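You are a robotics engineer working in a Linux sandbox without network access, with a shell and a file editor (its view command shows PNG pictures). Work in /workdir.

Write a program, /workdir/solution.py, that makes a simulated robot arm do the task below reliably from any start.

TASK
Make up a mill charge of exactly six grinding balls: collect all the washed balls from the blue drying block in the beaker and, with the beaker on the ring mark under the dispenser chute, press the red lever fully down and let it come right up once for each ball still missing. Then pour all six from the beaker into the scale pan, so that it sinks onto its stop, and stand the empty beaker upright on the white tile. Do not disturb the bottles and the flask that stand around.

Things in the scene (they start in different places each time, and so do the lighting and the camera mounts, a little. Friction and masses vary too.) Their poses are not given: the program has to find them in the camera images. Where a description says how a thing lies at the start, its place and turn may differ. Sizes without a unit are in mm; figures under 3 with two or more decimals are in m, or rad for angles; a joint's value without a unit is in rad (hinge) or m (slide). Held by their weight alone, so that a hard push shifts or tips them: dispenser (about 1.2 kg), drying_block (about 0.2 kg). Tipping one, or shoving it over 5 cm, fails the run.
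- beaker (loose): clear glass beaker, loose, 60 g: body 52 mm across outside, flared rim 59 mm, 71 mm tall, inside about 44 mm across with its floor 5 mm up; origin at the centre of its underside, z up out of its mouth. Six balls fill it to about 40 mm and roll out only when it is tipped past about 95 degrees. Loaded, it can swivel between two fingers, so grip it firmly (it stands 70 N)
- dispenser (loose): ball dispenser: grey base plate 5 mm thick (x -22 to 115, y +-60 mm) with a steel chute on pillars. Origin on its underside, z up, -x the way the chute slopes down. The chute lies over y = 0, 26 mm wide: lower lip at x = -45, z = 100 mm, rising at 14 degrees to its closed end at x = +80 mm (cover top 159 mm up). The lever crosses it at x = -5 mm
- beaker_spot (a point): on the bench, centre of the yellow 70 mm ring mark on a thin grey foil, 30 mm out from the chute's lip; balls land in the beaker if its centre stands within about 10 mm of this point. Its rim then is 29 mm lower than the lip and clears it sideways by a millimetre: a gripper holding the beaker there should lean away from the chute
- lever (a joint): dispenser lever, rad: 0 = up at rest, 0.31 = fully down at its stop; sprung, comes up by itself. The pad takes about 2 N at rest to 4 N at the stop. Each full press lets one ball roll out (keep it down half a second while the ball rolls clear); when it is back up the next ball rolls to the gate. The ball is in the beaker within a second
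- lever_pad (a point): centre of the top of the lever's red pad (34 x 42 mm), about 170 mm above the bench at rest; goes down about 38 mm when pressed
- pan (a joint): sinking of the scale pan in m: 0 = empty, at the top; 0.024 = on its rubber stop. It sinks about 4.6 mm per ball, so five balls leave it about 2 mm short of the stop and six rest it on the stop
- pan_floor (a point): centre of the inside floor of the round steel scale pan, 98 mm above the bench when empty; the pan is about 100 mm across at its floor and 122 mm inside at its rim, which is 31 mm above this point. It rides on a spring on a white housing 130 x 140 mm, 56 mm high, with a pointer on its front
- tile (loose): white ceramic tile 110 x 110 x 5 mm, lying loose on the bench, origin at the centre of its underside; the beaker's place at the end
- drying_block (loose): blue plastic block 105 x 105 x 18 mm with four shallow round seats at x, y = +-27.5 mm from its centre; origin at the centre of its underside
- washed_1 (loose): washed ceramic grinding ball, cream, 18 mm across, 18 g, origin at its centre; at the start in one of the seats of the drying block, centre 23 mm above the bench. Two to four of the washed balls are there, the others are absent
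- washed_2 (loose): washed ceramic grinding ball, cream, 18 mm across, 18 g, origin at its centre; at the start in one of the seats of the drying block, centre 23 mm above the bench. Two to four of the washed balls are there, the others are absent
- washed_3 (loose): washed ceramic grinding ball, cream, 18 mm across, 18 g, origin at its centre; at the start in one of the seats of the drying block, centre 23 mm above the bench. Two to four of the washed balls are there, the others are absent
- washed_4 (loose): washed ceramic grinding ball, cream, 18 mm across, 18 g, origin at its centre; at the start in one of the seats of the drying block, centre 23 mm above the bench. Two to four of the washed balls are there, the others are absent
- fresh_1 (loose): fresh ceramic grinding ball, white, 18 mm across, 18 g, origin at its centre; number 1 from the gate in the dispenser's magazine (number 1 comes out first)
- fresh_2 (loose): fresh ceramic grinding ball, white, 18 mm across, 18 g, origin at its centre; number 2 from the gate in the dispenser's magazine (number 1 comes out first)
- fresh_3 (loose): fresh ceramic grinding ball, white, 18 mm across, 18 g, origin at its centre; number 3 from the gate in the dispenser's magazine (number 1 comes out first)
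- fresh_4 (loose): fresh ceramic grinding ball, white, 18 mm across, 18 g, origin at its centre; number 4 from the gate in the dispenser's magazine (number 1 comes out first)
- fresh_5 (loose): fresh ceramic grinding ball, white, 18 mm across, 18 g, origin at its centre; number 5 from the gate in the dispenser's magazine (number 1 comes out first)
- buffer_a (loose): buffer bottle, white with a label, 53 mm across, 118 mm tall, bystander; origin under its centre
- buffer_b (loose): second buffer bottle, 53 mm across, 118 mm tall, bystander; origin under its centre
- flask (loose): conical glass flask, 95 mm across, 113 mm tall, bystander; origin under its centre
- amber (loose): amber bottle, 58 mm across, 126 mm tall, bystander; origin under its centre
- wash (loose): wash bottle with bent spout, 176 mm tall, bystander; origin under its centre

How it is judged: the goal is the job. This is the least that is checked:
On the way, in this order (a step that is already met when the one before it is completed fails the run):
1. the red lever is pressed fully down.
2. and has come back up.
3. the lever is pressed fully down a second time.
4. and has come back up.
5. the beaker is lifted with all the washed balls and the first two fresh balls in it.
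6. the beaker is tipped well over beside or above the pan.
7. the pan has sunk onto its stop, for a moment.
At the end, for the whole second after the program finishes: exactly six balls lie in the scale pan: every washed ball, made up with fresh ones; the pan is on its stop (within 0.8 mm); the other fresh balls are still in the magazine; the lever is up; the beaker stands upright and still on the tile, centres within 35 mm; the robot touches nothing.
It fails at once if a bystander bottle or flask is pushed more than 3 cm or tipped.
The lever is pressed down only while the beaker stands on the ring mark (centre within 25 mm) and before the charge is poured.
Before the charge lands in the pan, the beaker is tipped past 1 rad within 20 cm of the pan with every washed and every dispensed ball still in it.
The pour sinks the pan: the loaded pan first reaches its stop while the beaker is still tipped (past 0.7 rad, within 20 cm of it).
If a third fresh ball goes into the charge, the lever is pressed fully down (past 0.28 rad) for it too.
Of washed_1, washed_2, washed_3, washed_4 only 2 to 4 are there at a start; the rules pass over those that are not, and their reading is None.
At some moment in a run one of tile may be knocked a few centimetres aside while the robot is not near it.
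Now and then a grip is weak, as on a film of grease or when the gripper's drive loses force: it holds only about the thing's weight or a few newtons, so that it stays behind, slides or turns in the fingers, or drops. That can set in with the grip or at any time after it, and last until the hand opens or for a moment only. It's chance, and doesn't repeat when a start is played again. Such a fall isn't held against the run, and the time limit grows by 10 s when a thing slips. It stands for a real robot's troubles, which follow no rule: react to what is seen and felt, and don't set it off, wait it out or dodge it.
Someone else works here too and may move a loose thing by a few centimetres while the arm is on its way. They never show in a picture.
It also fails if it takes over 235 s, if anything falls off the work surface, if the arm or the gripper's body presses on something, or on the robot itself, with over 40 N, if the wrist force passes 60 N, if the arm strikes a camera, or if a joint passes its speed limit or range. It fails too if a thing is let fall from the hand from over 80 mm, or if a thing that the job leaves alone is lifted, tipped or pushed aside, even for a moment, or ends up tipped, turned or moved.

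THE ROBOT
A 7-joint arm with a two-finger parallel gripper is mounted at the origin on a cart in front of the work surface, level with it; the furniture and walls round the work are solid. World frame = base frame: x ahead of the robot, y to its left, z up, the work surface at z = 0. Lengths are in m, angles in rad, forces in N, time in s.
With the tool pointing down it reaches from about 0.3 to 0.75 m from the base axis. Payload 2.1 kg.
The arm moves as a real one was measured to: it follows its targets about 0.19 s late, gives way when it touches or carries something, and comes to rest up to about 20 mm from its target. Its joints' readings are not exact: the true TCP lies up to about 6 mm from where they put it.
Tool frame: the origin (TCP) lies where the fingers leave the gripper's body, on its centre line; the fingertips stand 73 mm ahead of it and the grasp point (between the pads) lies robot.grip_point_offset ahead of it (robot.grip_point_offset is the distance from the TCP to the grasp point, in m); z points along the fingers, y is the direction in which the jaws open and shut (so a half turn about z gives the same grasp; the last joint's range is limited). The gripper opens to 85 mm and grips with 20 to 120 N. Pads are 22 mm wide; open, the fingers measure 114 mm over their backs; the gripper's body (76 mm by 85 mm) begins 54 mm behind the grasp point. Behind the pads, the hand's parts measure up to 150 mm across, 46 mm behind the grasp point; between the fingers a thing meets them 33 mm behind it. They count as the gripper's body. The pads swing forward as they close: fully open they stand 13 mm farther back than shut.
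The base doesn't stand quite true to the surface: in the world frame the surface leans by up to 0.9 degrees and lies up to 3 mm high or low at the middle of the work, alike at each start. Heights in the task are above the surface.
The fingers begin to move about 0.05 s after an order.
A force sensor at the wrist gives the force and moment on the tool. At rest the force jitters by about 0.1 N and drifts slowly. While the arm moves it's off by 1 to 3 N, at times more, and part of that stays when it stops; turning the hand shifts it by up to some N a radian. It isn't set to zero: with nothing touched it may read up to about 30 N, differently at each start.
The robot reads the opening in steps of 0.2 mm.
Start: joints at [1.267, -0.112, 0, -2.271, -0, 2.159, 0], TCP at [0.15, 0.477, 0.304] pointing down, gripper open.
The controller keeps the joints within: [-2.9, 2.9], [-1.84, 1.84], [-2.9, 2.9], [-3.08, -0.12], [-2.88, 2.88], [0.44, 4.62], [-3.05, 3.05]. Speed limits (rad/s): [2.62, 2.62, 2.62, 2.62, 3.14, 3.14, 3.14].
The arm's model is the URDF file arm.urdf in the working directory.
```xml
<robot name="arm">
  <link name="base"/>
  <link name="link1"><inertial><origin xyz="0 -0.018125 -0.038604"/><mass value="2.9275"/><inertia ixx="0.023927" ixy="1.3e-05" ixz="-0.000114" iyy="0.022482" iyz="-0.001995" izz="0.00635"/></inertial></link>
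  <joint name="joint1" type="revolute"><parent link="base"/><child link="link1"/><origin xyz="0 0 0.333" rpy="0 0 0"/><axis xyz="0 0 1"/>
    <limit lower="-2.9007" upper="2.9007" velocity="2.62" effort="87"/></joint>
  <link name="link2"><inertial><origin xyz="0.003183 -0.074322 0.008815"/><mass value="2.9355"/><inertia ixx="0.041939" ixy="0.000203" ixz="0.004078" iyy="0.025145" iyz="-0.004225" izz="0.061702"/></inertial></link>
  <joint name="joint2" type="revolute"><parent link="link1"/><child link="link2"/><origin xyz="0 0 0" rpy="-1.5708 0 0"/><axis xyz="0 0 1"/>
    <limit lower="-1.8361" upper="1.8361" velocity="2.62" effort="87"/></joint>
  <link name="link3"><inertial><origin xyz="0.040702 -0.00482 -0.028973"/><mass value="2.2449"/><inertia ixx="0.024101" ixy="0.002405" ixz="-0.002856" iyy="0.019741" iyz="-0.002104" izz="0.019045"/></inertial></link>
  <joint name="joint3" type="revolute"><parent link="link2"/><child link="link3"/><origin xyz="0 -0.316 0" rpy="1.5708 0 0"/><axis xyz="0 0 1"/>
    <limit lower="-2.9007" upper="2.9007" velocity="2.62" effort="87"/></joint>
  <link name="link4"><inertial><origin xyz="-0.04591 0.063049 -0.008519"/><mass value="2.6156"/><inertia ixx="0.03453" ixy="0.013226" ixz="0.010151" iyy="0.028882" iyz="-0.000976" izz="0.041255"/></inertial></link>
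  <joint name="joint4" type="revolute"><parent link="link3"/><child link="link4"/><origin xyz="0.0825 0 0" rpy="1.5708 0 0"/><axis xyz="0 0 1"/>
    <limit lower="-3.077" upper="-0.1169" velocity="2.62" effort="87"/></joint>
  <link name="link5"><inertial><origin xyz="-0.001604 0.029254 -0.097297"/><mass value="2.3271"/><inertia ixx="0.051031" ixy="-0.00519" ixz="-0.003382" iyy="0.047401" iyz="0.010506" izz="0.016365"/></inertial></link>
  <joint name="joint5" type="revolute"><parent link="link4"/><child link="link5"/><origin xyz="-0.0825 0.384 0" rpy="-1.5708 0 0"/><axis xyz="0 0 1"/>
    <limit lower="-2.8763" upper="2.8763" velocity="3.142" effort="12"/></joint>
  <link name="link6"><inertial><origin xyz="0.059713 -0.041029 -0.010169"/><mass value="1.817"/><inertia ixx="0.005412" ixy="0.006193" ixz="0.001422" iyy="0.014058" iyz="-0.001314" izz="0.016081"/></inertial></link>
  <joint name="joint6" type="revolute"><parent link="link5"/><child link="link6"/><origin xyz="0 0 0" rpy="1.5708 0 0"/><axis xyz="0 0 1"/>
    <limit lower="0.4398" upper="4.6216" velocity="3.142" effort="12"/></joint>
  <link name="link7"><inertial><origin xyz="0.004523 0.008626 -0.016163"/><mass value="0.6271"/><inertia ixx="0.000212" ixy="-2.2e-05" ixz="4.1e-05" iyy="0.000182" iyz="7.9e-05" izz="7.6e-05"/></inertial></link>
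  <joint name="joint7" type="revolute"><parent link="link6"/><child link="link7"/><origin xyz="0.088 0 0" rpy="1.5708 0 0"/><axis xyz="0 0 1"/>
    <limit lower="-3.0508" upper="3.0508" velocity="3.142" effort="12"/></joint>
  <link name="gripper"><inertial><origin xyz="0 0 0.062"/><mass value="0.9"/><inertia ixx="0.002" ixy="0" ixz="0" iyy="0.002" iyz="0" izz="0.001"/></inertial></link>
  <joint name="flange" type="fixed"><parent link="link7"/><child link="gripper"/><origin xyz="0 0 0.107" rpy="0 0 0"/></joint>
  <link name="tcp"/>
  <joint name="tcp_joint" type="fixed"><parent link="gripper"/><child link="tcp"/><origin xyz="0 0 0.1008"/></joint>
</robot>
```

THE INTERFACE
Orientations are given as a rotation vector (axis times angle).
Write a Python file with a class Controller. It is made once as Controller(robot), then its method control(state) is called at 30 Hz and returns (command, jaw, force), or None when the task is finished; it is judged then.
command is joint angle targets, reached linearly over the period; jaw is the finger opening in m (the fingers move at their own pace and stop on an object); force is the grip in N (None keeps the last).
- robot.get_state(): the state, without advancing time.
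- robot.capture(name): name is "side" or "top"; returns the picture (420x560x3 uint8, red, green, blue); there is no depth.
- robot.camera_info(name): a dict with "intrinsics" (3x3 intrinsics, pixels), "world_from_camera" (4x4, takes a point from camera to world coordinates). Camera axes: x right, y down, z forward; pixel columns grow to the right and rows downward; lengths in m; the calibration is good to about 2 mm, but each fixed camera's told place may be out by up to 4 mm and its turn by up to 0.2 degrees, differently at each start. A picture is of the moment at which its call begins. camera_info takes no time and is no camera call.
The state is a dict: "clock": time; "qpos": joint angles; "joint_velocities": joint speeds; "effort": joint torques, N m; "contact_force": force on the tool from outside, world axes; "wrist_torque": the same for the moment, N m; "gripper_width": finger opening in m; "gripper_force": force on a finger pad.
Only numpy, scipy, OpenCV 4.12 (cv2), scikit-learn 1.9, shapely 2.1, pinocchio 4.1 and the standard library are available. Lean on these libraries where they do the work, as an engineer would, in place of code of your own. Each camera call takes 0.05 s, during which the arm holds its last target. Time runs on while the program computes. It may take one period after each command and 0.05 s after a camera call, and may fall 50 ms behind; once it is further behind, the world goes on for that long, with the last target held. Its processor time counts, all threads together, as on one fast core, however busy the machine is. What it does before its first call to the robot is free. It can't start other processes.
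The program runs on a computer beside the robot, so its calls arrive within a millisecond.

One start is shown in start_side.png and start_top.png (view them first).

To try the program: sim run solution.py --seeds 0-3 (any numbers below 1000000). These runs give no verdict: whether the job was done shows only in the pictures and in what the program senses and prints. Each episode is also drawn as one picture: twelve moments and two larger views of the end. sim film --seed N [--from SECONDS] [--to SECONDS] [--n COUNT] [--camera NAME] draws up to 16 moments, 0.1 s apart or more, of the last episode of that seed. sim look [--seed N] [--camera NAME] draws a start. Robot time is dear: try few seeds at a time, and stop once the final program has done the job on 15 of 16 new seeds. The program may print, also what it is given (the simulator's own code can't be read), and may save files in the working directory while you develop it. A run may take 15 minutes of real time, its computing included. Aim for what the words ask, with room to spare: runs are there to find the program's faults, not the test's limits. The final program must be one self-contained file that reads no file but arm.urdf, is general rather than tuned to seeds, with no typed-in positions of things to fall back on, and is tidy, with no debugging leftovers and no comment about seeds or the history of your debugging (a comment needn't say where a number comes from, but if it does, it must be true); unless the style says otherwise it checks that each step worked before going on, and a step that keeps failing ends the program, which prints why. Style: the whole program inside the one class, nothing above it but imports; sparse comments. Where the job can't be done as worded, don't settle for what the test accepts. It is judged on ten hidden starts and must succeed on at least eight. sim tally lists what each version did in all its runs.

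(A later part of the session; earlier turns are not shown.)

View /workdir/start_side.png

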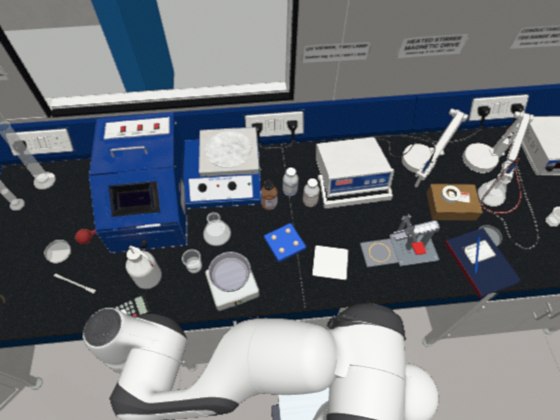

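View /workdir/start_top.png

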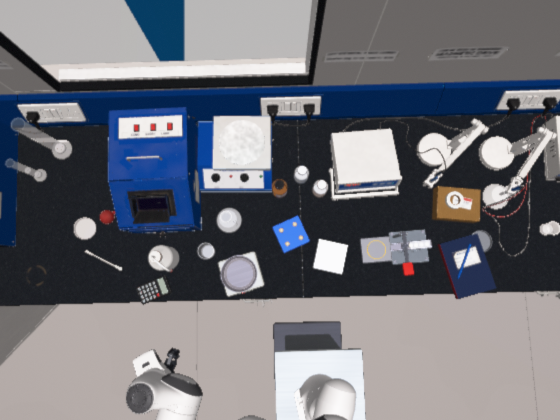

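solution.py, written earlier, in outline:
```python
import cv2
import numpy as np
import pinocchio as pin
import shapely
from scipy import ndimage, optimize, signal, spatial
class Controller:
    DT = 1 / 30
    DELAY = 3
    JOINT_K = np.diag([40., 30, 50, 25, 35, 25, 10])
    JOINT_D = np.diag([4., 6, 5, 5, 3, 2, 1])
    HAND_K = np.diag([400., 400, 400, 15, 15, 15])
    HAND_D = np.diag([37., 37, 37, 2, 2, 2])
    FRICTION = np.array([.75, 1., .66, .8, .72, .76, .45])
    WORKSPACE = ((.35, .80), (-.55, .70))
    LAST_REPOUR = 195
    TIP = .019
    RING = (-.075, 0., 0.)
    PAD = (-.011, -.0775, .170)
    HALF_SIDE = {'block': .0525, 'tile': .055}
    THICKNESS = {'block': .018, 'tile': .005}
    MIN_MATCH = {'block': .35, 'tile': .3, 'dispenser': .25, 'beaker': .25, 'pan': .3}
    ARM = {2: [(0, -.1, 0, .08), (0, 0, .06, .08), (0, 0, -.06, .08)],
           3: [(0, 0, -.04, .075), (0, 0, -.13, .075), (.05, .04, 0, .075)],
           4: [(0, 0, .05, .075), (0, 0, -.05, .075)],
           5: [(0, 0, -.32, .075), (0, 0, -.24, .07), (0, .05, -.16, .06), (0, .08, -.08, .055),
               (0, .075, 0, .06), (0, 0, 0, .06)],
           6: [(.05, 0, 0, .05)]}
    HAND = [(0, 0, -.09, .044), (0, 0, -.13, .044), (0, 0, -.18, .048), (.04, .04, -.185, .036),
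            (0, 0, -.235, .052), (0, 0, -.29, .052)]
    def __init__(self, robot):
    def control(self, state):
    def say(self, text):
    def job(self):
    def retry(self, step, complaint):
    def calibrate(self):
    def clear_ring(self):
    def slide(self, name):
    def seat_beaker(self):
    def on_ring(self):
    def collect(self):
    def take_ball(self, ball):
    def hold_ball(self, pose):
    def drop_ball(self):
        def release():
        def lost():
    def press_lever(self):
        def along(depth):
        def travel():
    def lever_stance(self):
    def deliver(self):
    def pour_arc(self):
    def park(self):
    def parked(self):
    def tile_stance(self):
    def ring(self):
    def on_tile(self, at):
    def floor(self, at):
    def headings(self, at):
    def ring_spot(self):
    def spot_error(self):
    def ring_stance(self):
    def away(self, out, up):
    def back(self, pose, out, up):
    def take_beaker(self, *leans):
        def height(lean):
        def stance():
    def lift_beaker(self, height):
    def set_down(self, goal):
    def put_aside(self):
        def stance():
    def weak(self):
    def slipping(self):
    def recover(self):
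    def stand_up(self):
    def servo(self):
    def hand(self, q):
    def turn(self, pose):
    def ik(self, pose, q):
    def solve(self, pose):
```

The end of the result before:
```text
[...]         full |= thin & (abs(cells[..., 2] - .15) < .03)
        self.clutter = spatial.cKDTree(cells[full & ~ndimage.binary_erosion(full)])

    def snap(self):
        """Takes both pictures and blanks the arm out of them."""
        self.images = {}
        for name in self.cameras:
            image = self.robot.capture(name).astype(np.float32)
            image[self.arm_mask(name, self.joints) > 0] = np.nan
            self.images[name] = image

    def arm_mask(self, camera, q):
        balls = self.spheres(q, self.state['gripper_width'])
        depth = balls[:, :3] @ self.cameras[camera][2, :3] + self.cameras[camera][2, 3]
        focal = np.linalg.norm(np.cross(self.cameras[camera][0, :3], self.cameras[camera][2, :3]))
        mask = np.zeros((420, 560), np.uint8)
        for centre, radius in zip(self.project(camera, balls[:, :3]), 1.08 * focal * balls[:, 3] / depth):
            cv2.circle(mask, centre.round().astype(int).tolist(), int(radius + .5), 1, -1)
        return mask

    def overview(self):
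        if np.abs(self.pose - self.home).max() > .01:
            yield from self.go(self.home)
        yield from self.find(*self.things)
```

```bash
cd /workdir && sim film --seed 1004 --from 116.5 --to 116.6 --n 1 --camera top; sim film --seed 1004 --from 116.5 --to 116.6 --n 1 --camera side; sim film --seed 1004 --from 141 --to 141.1 --n 1 --camera top; python -c "
import cv2,glob
for f in sorted(glob.glob('pics/part_*_1004.png')): print(f, cv2.imread(f).shape)"
```

```text
picture: /workdir/pics/part_2_1004.png
picture: /workdir/pics/part_3_1004.png
picture: /workdir/pics/part_4_1004.png
pics/part_1_1004.png (900, 1200, 3)
pics/part_2_1004.png (450, 1200, 3)
pics/part_3_1004.png (450, 1200, 3)
pics/part_4_1004.png (450, 1200, 3)
```

```bash
cd /workdir && python -c "
import cv2,numpy as np
a=cv2.imread('pics/part_2_1004.png');b=cv2.imread('pics/part_3_1004.png');c=cv2.imread('pics/part_4_1004.png')
r=lambda i:cv2.resize(i,None,fx=7,fy=7,interpolation=cv2.INTER_CUBIC)
e=cv2.imread('pics/film_171_1004.png')
cv2.imwrite('z0.png',np.vstack([np.hstack([r(a[250:310,250:340]),r(b[248:308,250:340])]),np.hstack([r(c[250:310,250:340]),r(e[675+248:675+308,850:940])])]))"
```

View /workdir/z0.png

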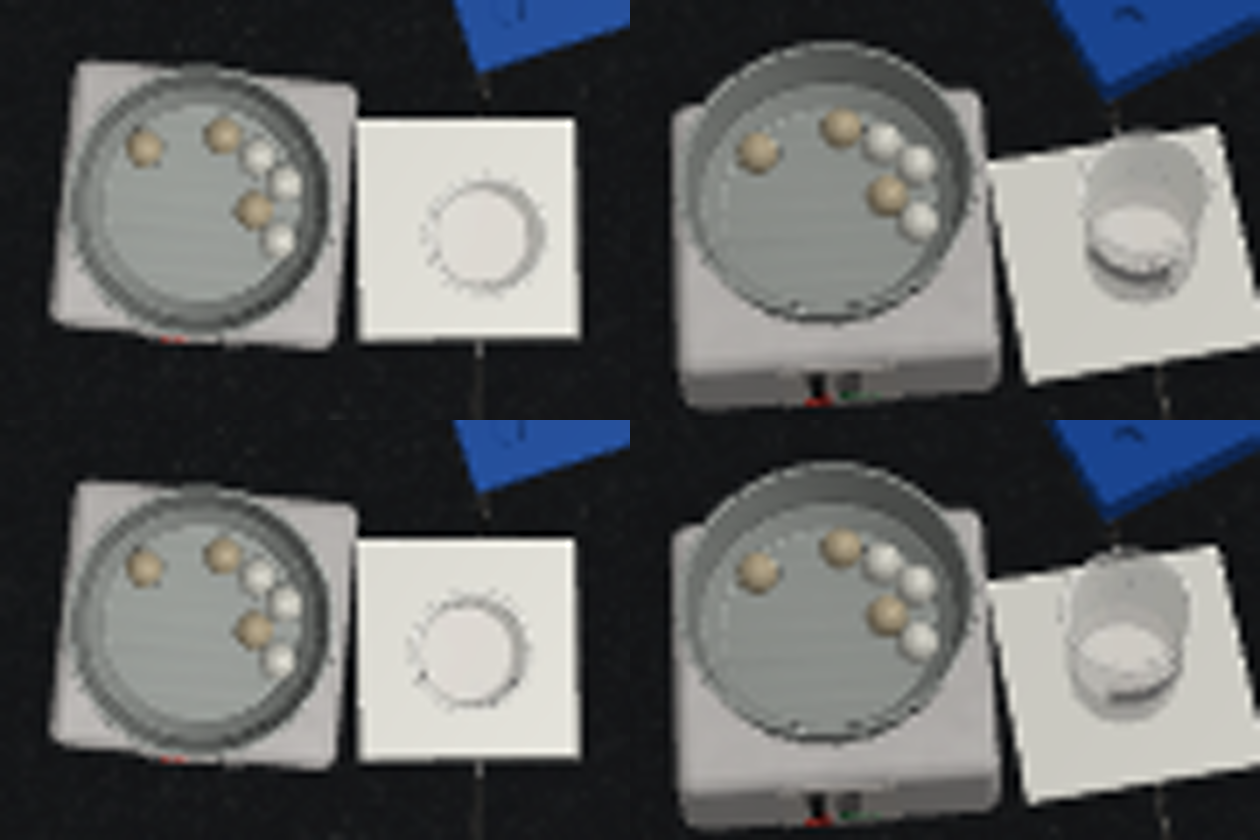

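```bash
cd /workdir && python -c "
import cv2,numpy as np
t=[]
for s in range(1000,1008):
    e=cv2.imread(f'pics/film_171_{s}.png')
    i=cv2.resize(e[675+170:675+320,170:450],None,fx=2.6,fy=2.6,interpolation=cv2.INTER_CUBIC)
    cv2.putText(i,str(s),(5,25),0,.8,(0,255,255),2);t.append(i)
cv2.imwrite('z1.png',np.vstack([np.hstack(t[i:i+2]) for i in range(0,8,2)]))"; ls runs; cat mkdev.py
```

View /workdir/z1.png

```text
0.43134.pkl
0.43431.pkl
0.43529.pkl
0.43740.pkl
0.43974.pkl
0.44006.pkl
0.44044.pkl
0.44227.pkl
0.44289.pkl
0.44479.pkl
0.44849.pkl
0.45002.pkl
0.45089.pkl
0.45223.pkl
0.46310.pkl
0.46511.pkl
0.46533.pkl
0.46547.pkl
0.46679.pkl
0.46829.pkl
0.47025.pkl
s=open('solution.py').read().replace('class Controller:','class Base:')
s+='''

import pickle,os,sys
class Controller(Base):
    def __init__(s,robot):
        s.log=[];s.pics=[];s.tr=[];s.said=[]
        super().__init__(robot); s.key='%.5f'%robot.camera_info('top')['world_from_camera'][0,3]
    def say(s,t): s.said.append((s.state['clock'],t)); super().say(t)
    def snap(s):
        super().snap()
        s.pics.append(dict(t=s.state['clock'],q=s.joints,w=s.state['gripper_width'],im={n:np.nan_to_num(v,nan=0).astype(np.uint8) for n,v in s.images.items()},things={k:v.copy() for k,v in s.things.items()},cams={k:v.copy() for k,v in s.cameras.items()},step=s.step()))
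    def step(s):
        f=sys._getframe();n=[]
        while f: n.append(f.f_code.co_name); f=f.f_back
        return n
    def track(s,name,*a):
        s.last=None;fit=s.fit
        def spy(*a):
            s.last=fit(*a); return s.last
        s.fit=spy; old=s.things[name].copy(); ok=super().track(name,*a); del s.fit
        s.tr.append((s.state['clock'],name,ok,old,s.last,[s.visible(s.shapes[name],old,c) for c in s.cameras])); return ok
    def control(s,st):
        try: o=super().control(st)
        except Exception:
            import traceback; print(traceback.format_exc()); o=None
        g=s.script;n=[]
        while g is not None: n.append(g.__name__); g=g.gi_yieldfrom
        s.log.append(dict(st,p=s.hand(s.joints)[0],pref=s.pose.copy(),q=s.joints,step=n,bench=s.bench,jaw=s.jaw))
        if o is None:
            os.makedirs('runs',exist_ok=True);pickle.dump(dict(log=s.log,pics=s.pics,tr=s.tr,said=s.said,clutter=s.clutter.data),open('runs/%s.pkl'%s.key,'wb'));print('key',s.key)
        return o
'''
open('dev.py','w').write(s)
```

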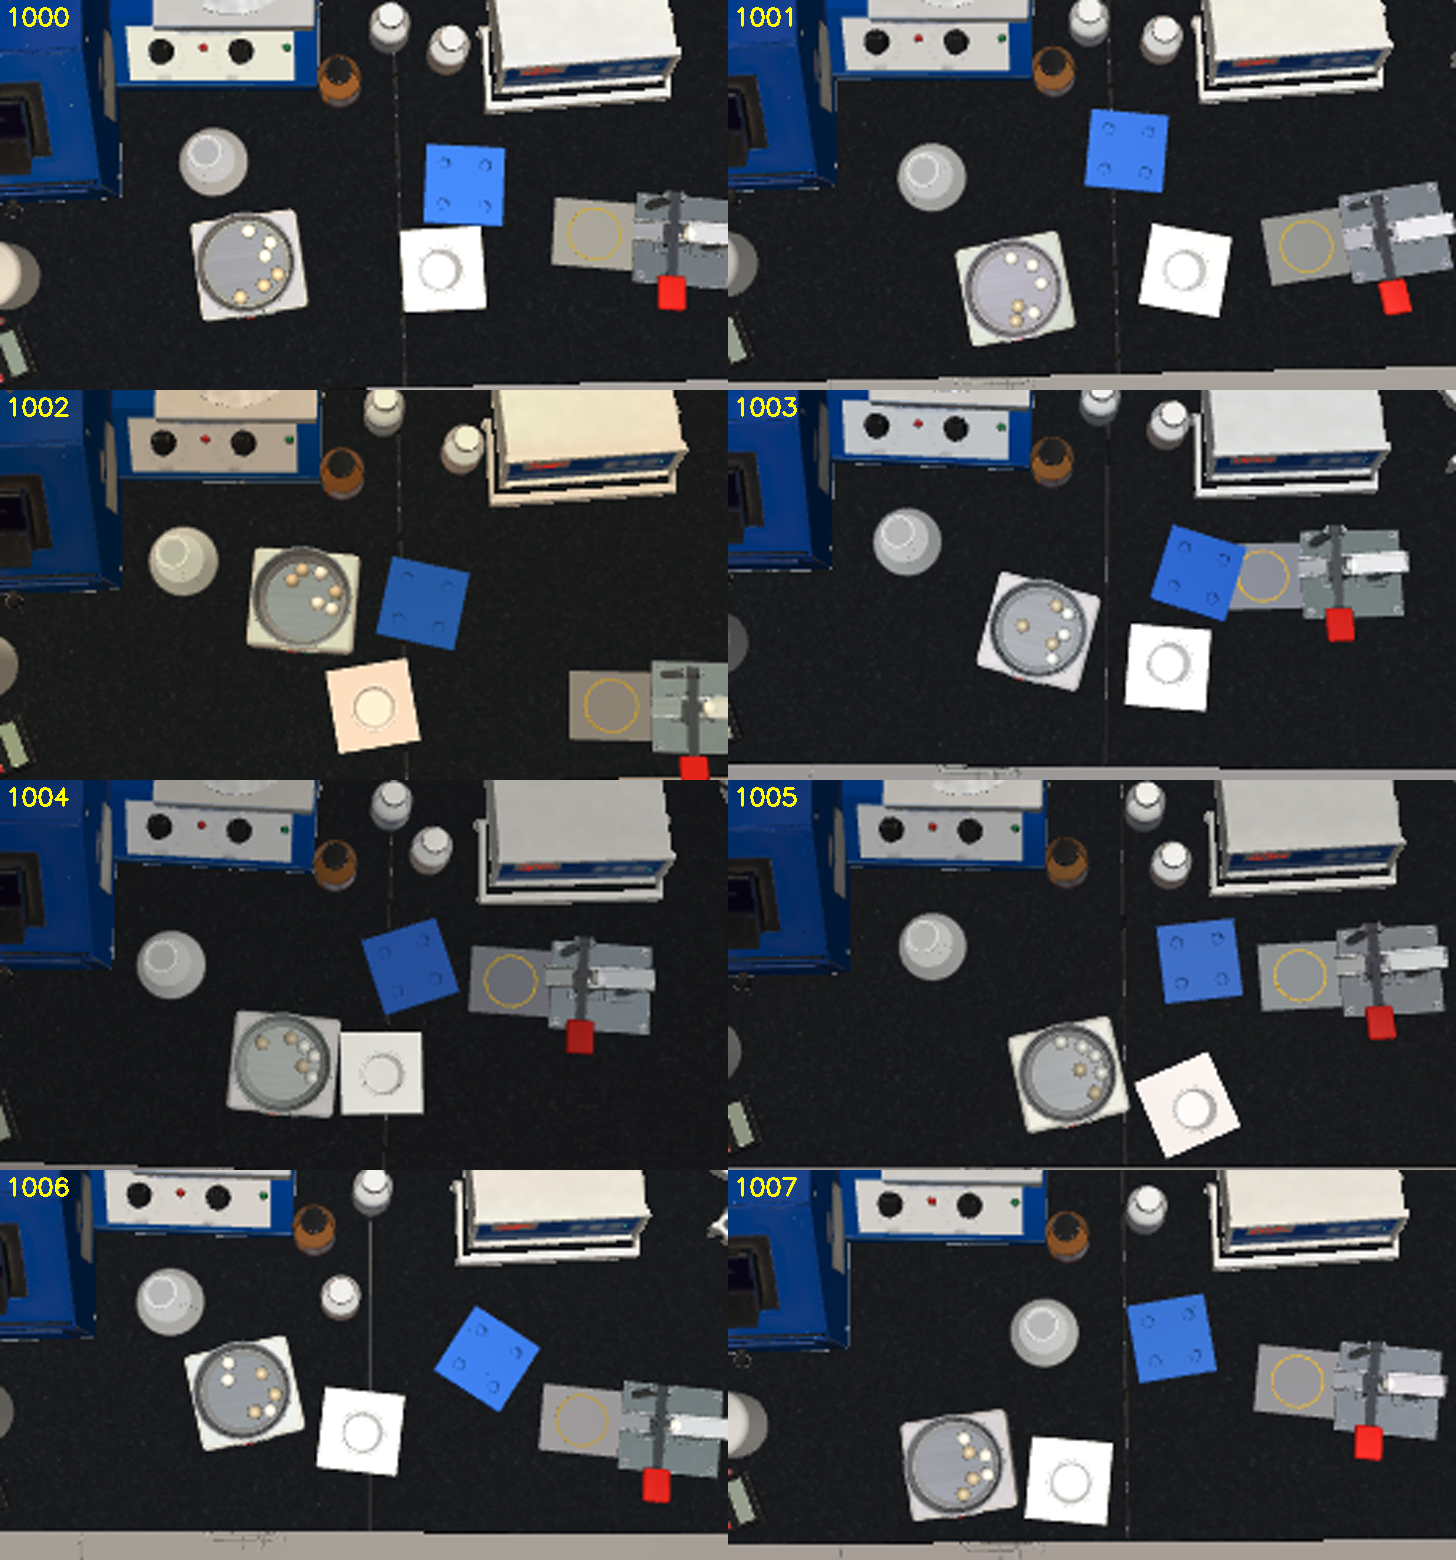

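```bash
cd /workdir && cat > off6.py <<'E'
import pickle,glob,numpy as np,cv2
from solution import Controller as C
c=C.__new__(C)
def peaks(w,pan,q=.75):
    spots=c.grid(pan*[1,1,0],.048,.001);spots=spots[np.linalg.norm(spots[:,:2]-pan[:2],axis=1)<.046]
    im=c.images['top']@np.float32(w)
    core,edge=(c.sample('top',im,c.place(spots,c.circle(r,.085,12))) for r in (.002,.009))
    sh=np.nan_to_num(core.mean(1)-np.quantile(edge,q,axis=1))*(core.mean(1)>edge.max(1)-7)
    o=[]
    for _ in range(7):
        b=spots[np.argmax(sh)];o.append(sh.max());sh[np.linalg.norm(spots-b,axis=1)<.013]=0
    return o
cases=[]
for f in sorted(glob.glob('runs/*.pkl')):
    d=pickle.load(open(f,'rb'))
    if not any('balls in the pan' in t for _,t in d.get('said',[])): continue
    p=d['pics'][-1];cases.append((f,p['im']['top'],p['cams']['top'],p['things']['pan']))
P=cases[-1][2]
c.shapes=c.make_shapes();c.clutter=None
for s in range(1000,1008):
    e=cv2.imread(f'pics/film_171_{s}.png')[675:,:600,::-1]
    im=cv2.resize(e,(560,420),interpolation=cv2.INTER_LINEAR)
    c.cameras={'top':P};c.images={'top':im.astype(np.float32)}
    cases.append((s,im,P,c.search('pan',['top'])[0]))
for n,im,P,pan in cases:
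    c.cameras={'top':P};c.images={'top':im.astype(np.float32)}
    print(str(n)[:12].ljust(13),' | '.join('%5.1f %5.1f'%tuple(peaks(w,pan)[5:]) for w in [(1,0,0),(1.3,0,-.3),(1.5,0,-.5),(1.75,0,-.75),(2,0,-1)]))
E
python off6.py
```

```text
runs/0.43134   45.3   2.3 |  47.2   2.1 |  49.2   1.8 |  49.8   1.8 |  51.3   2.0
runs/0.43431   50.1   2.1 |  49.9   3.3 |  50.1   4.6 |  49.9   6.4 |  49.9   6.9
runs/0.43740   33.8   5.1 |  40.9   4.9 |  41.4   4.4 |  42.2   3.8 |  43.1   3.6
runs/0.43974   39.4   2.8 |  38.7   3.9 |  37.7   5.8 |  36.1   5.7 |  34.5   4.5
runs/0.44006   36.1   3.0 |  41.2   2.9 |  41.8   3.0 |  41.9   3.4 |  41.9   4.1
runs/0.44044   35.6   6.6 |  40.6   4.9 |  42.1   4.0 |  44.4   2.9 |  46.5   2.4
runs/0.44227   34.1   2.8 |  41.5   3.1 |  42.4   3.1 |  44.4   3.4 |  46.9   3.0
runs/0.44289   23.7  10.3 |  37.0   9.0 |  39.1   8.3 |  41.1   7.2 |  43.6   6.2
runs/0.44479   42.5   4.9 |  47.2   4.4 |  47.3   4.0 |  47.4   3.1 |  47.4   3.9
runs/0.44849   42.8   2.3 |  44.3   2.4 |  45.2   2.3 |  46.8   2.4 |  47.9   2.5
runs/0.45089   44.6   3.9 |  44.0   4.0 |  43.5   4.0 |  43.0   4.2 |  42.5   4.5
runs/0.45223   44.1   3.1 |  45.0   3.5 |  44.8   3.8 |  44.6   4.3 |  44.4   4.7
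runs/0.46511   36.0   2.3 |  36.5   2.3 |  36.8   2.4 |  37.2   2.5 |  37.5   2.5
runs/0.46533   42.6   2.5 |  42.5   2.4 |  42.7   2.7 |  44.8   2.8 |  46.7   4.8
runs/0.46547   24.4   7.2 |  31.5   4.3 |  32.5   3.2 |  33.8   2.8 |  35.0   2.9
runs/0.46679   46.2   2.6 |  47.1   3.5 |  47.8   2.4 |  48.2   3.6 |  48.6   5.0
runs/0.46829   50.5   2.1 |  50.9   1.7 |  49.0   2.0 |  46.7   2.5 |  46.0   2.3
runs/0.47025   23.1   8.6 |  33.1   7.9 |  40.7   7.5 |  48.8   6.9 |  49.9   6.6
1000           62.5   4.1 |  59.7   6.2 |  57.7   6.9 |  55.3   3.6 |  52.9   2.7
1001           50.3   2.3 |  60.6   2.0 |  68.5   2.1 |  70.6   2.3 |  73.1   3.3
1002           73.7   2.1 |  89.2   3.8 |  95.7   4.0 | 101.7   4.4 | 107.9   5.1
1003           48.0   7.0 |  60.4   6.4 |  68.6   5.8 |  76.2   4.6 |  77.9   4.2
1004           28.5  10.8 |  36.6   6.9 |  42.5   6.0 |  49.6   3.7 |  56.3   3.5
1005           25.4   5.2 |  34.0   4.4 |  40.0   3.7 |  48.7   3.4 |  57.0   2.6
1006           71.6   2.6 |  84.6   1.6 |  87.4   1.5 |  89.2   1.5 |  91.2   1.9
1007           62.4   2.7 |  76.2   2.4 |  82.3   1.9 |  85.6   2.1 |  89.0   2.8
```

```bash
cd /workdir && python mkdev.py && sim run dev.py --seeds 1004 2>&1 | tail -30
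```

```text
seed 1004: ran (105.93 s, 3.5 s of it while the program computed)
  peaks (forces smoothed over 0.04 s; joint_speed as a share of its limit): {'wrist_N': 7.93, 'joint_speed': 0.64}; upsets: ['beaker was moved 32 mm at 3.6 s', 'tile knocked at 35.1 s']
  printed:
      0.0 s  3 washed balls on the block
     10.0 s  hand and camera agree to 0.4 mm
     24.9 s  the beaker is 0 mm from the middle of the ring
     58.7 s  the beaker is 2 mm from the middle of the ring
     64.8 s  the lever went down 36 mm
     65.1 s  the beaker is 2 mm from the middle of the ring
     70.8 s  the lever went down 37 mm
     71.2 s  the beaker is 3 mm from the middle of the ring
     76.8 s  the lever went down 36 mm
    101.1 s  the beaker is 8 mm from the middle of the tile
    104.1 s  6 balls in the pan
    104.1 s  the beaker is 7 mm from the middle of the tile
    104.1 s  done
    key 0.45948
seed 1004 drawn, picture: /workdir/pics/film_172_1004.png
1 run
```

```bash
cd /workdir && python off6.py | grep -E "45948|1004"; cat > off7.py <<'E'
import pickle,glob,numpy as np,cv2
from solution import Controller as C
c=C.__new__(C);T=[]
for f in sorted(glob.glob('runs/*.pkl')):
    d=pickle.load(open(f,'rb'))
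    if not any('balls in the pan' in t for _,t in d.get('said',[])): continue
    p=d['pics'][-1];c.cameras=p['cams'];c.images={'top':p['im']['top'].astype(np.float32)}
    pans=[t for t in d['tr'] if t[1]=='pan' and t[2]]
    pan=p['things']['pan']
    spots=c.grid(pan*[1,1,0],.06,.001);spots=spots[np.linalg.norm(spots[:,:2]-pan[:2],axis=1)<.055]
    b=c.spot_balls(spots,.085,13)
    print(f,'shift',np.round(1e3*(pans[-1][4][0]-pans[0][4][0])[:2],1),'radii',np.round([1e3*np.linalg.norm(x[:2]-pan[:2]) for x in b]))
    u=c.project('top',np.r_[pan[:2],.085]).round().astype(int)
    i=cv2.resize(p['im']['top'][u[1]-24:u[1]+24,u[0]-24:u[0]+24,::-1],None,fx=6,fy=6,interpolation=cv2.INTER_NEAREST)
    cv2.polylines(i,[((c.project('top',c.place(pan,c.circle(.046,.085)))-u+24.5)*6).astype(np.int32)],True,(0,0,255));cv2.putText(i,f[7:12],(3,15),0,.5,(0,255,255));T.append(i)
T+=[T[0]*0]*(-len(T)%5)
cv2.imwrite('z0.png',np.vstack([np.hstack(T[i:i+5]) for i in range(0,len(T),5)]))
E
python off7.py
```

View /workdir/z0.png

```text
runs/0.45948   17.9   8.4 |  26.6   6.0 |  29.7   5.3 |  29.7   4.2 |  30.2   2.1
1004           28.5  10.8 |  36.6   6.9 |  42.5   6.0 |  49.6   3.7 |  56.3   3.5
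runs/0.43134.pkl shift [ 1.5 -1. ] radii [41. 41. 39. 21. 41. 32.]
runs/0.43431.pkl shift [ 0.5 -0.5] radii [25.  6. 27. 14. 37. 36.]
runs/0.43740.pkl shift [ 1.5 -1. ] radii [43. 25. 42. 41. 29. 26.]
runs/0.43974.pkl shift [ 1.5 -0. ] radii [35. 35. 41. 31. 41. 30.]
runs/0.44006.pkl shift [-0. -2.] radii [37. 43. 40. 18. 27. 26.]
runs/0.44044.pkl shift [1.5 0. ] radii [37. 41. 39. 28. 43. 26.]
runs/0.44227.pkl shift [-0.5 -2. ] radii [35. 37. 38. 19. 39. 14.]
runs/0.44289.pkl shift [0. 0.] radii [45. 35. 40. 24. 37. 18.]
runs/0.44479.pkl shift [ 0.5 -0.5] radii [20. 40. 42.  8. 35. 27.]
runs/0.44849.pkl shift [1.5 0.5] radii [41. 38. 40. 41. 39. 34.]
runs/0.45089.pkl shift [ 1.  -0.5] radii [40. 29. 15. 33. 31. 36.]
runs/0.45223.pkl shift [ 1.5 -2.5] radii [43. 41. 23. 31. 10. 41.]
runs/0.45948.pkl shift [1. 1.] radii [44. 42. 25. 34. 29. 34.]
runs/0.46511.pkl shift [ 1.  -0.5] radii [24. 31. 44. 40. 41. 38.]
runs/0.46533.pkl shift [ 1.  -1.5] radii [43. 39. 27. 36. 30. 42.]
runs/0.46547.pkl shift [ 2.  -0.5] radii [42. 41. 24. 29. 19. 32.]
runs/0.46679.pkl shift [ 1. -1.] radii [21. 22. 39. 40. 34. 27.]
runs/0.46829.pkl shift [ 1.  -0.5] radii [28. 37. 18. 19. 37. 23.]
runs/0.47025.pkl shift [ 1.  -1.5] radii [37. 44. 41. 39. 22. 22.]
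```

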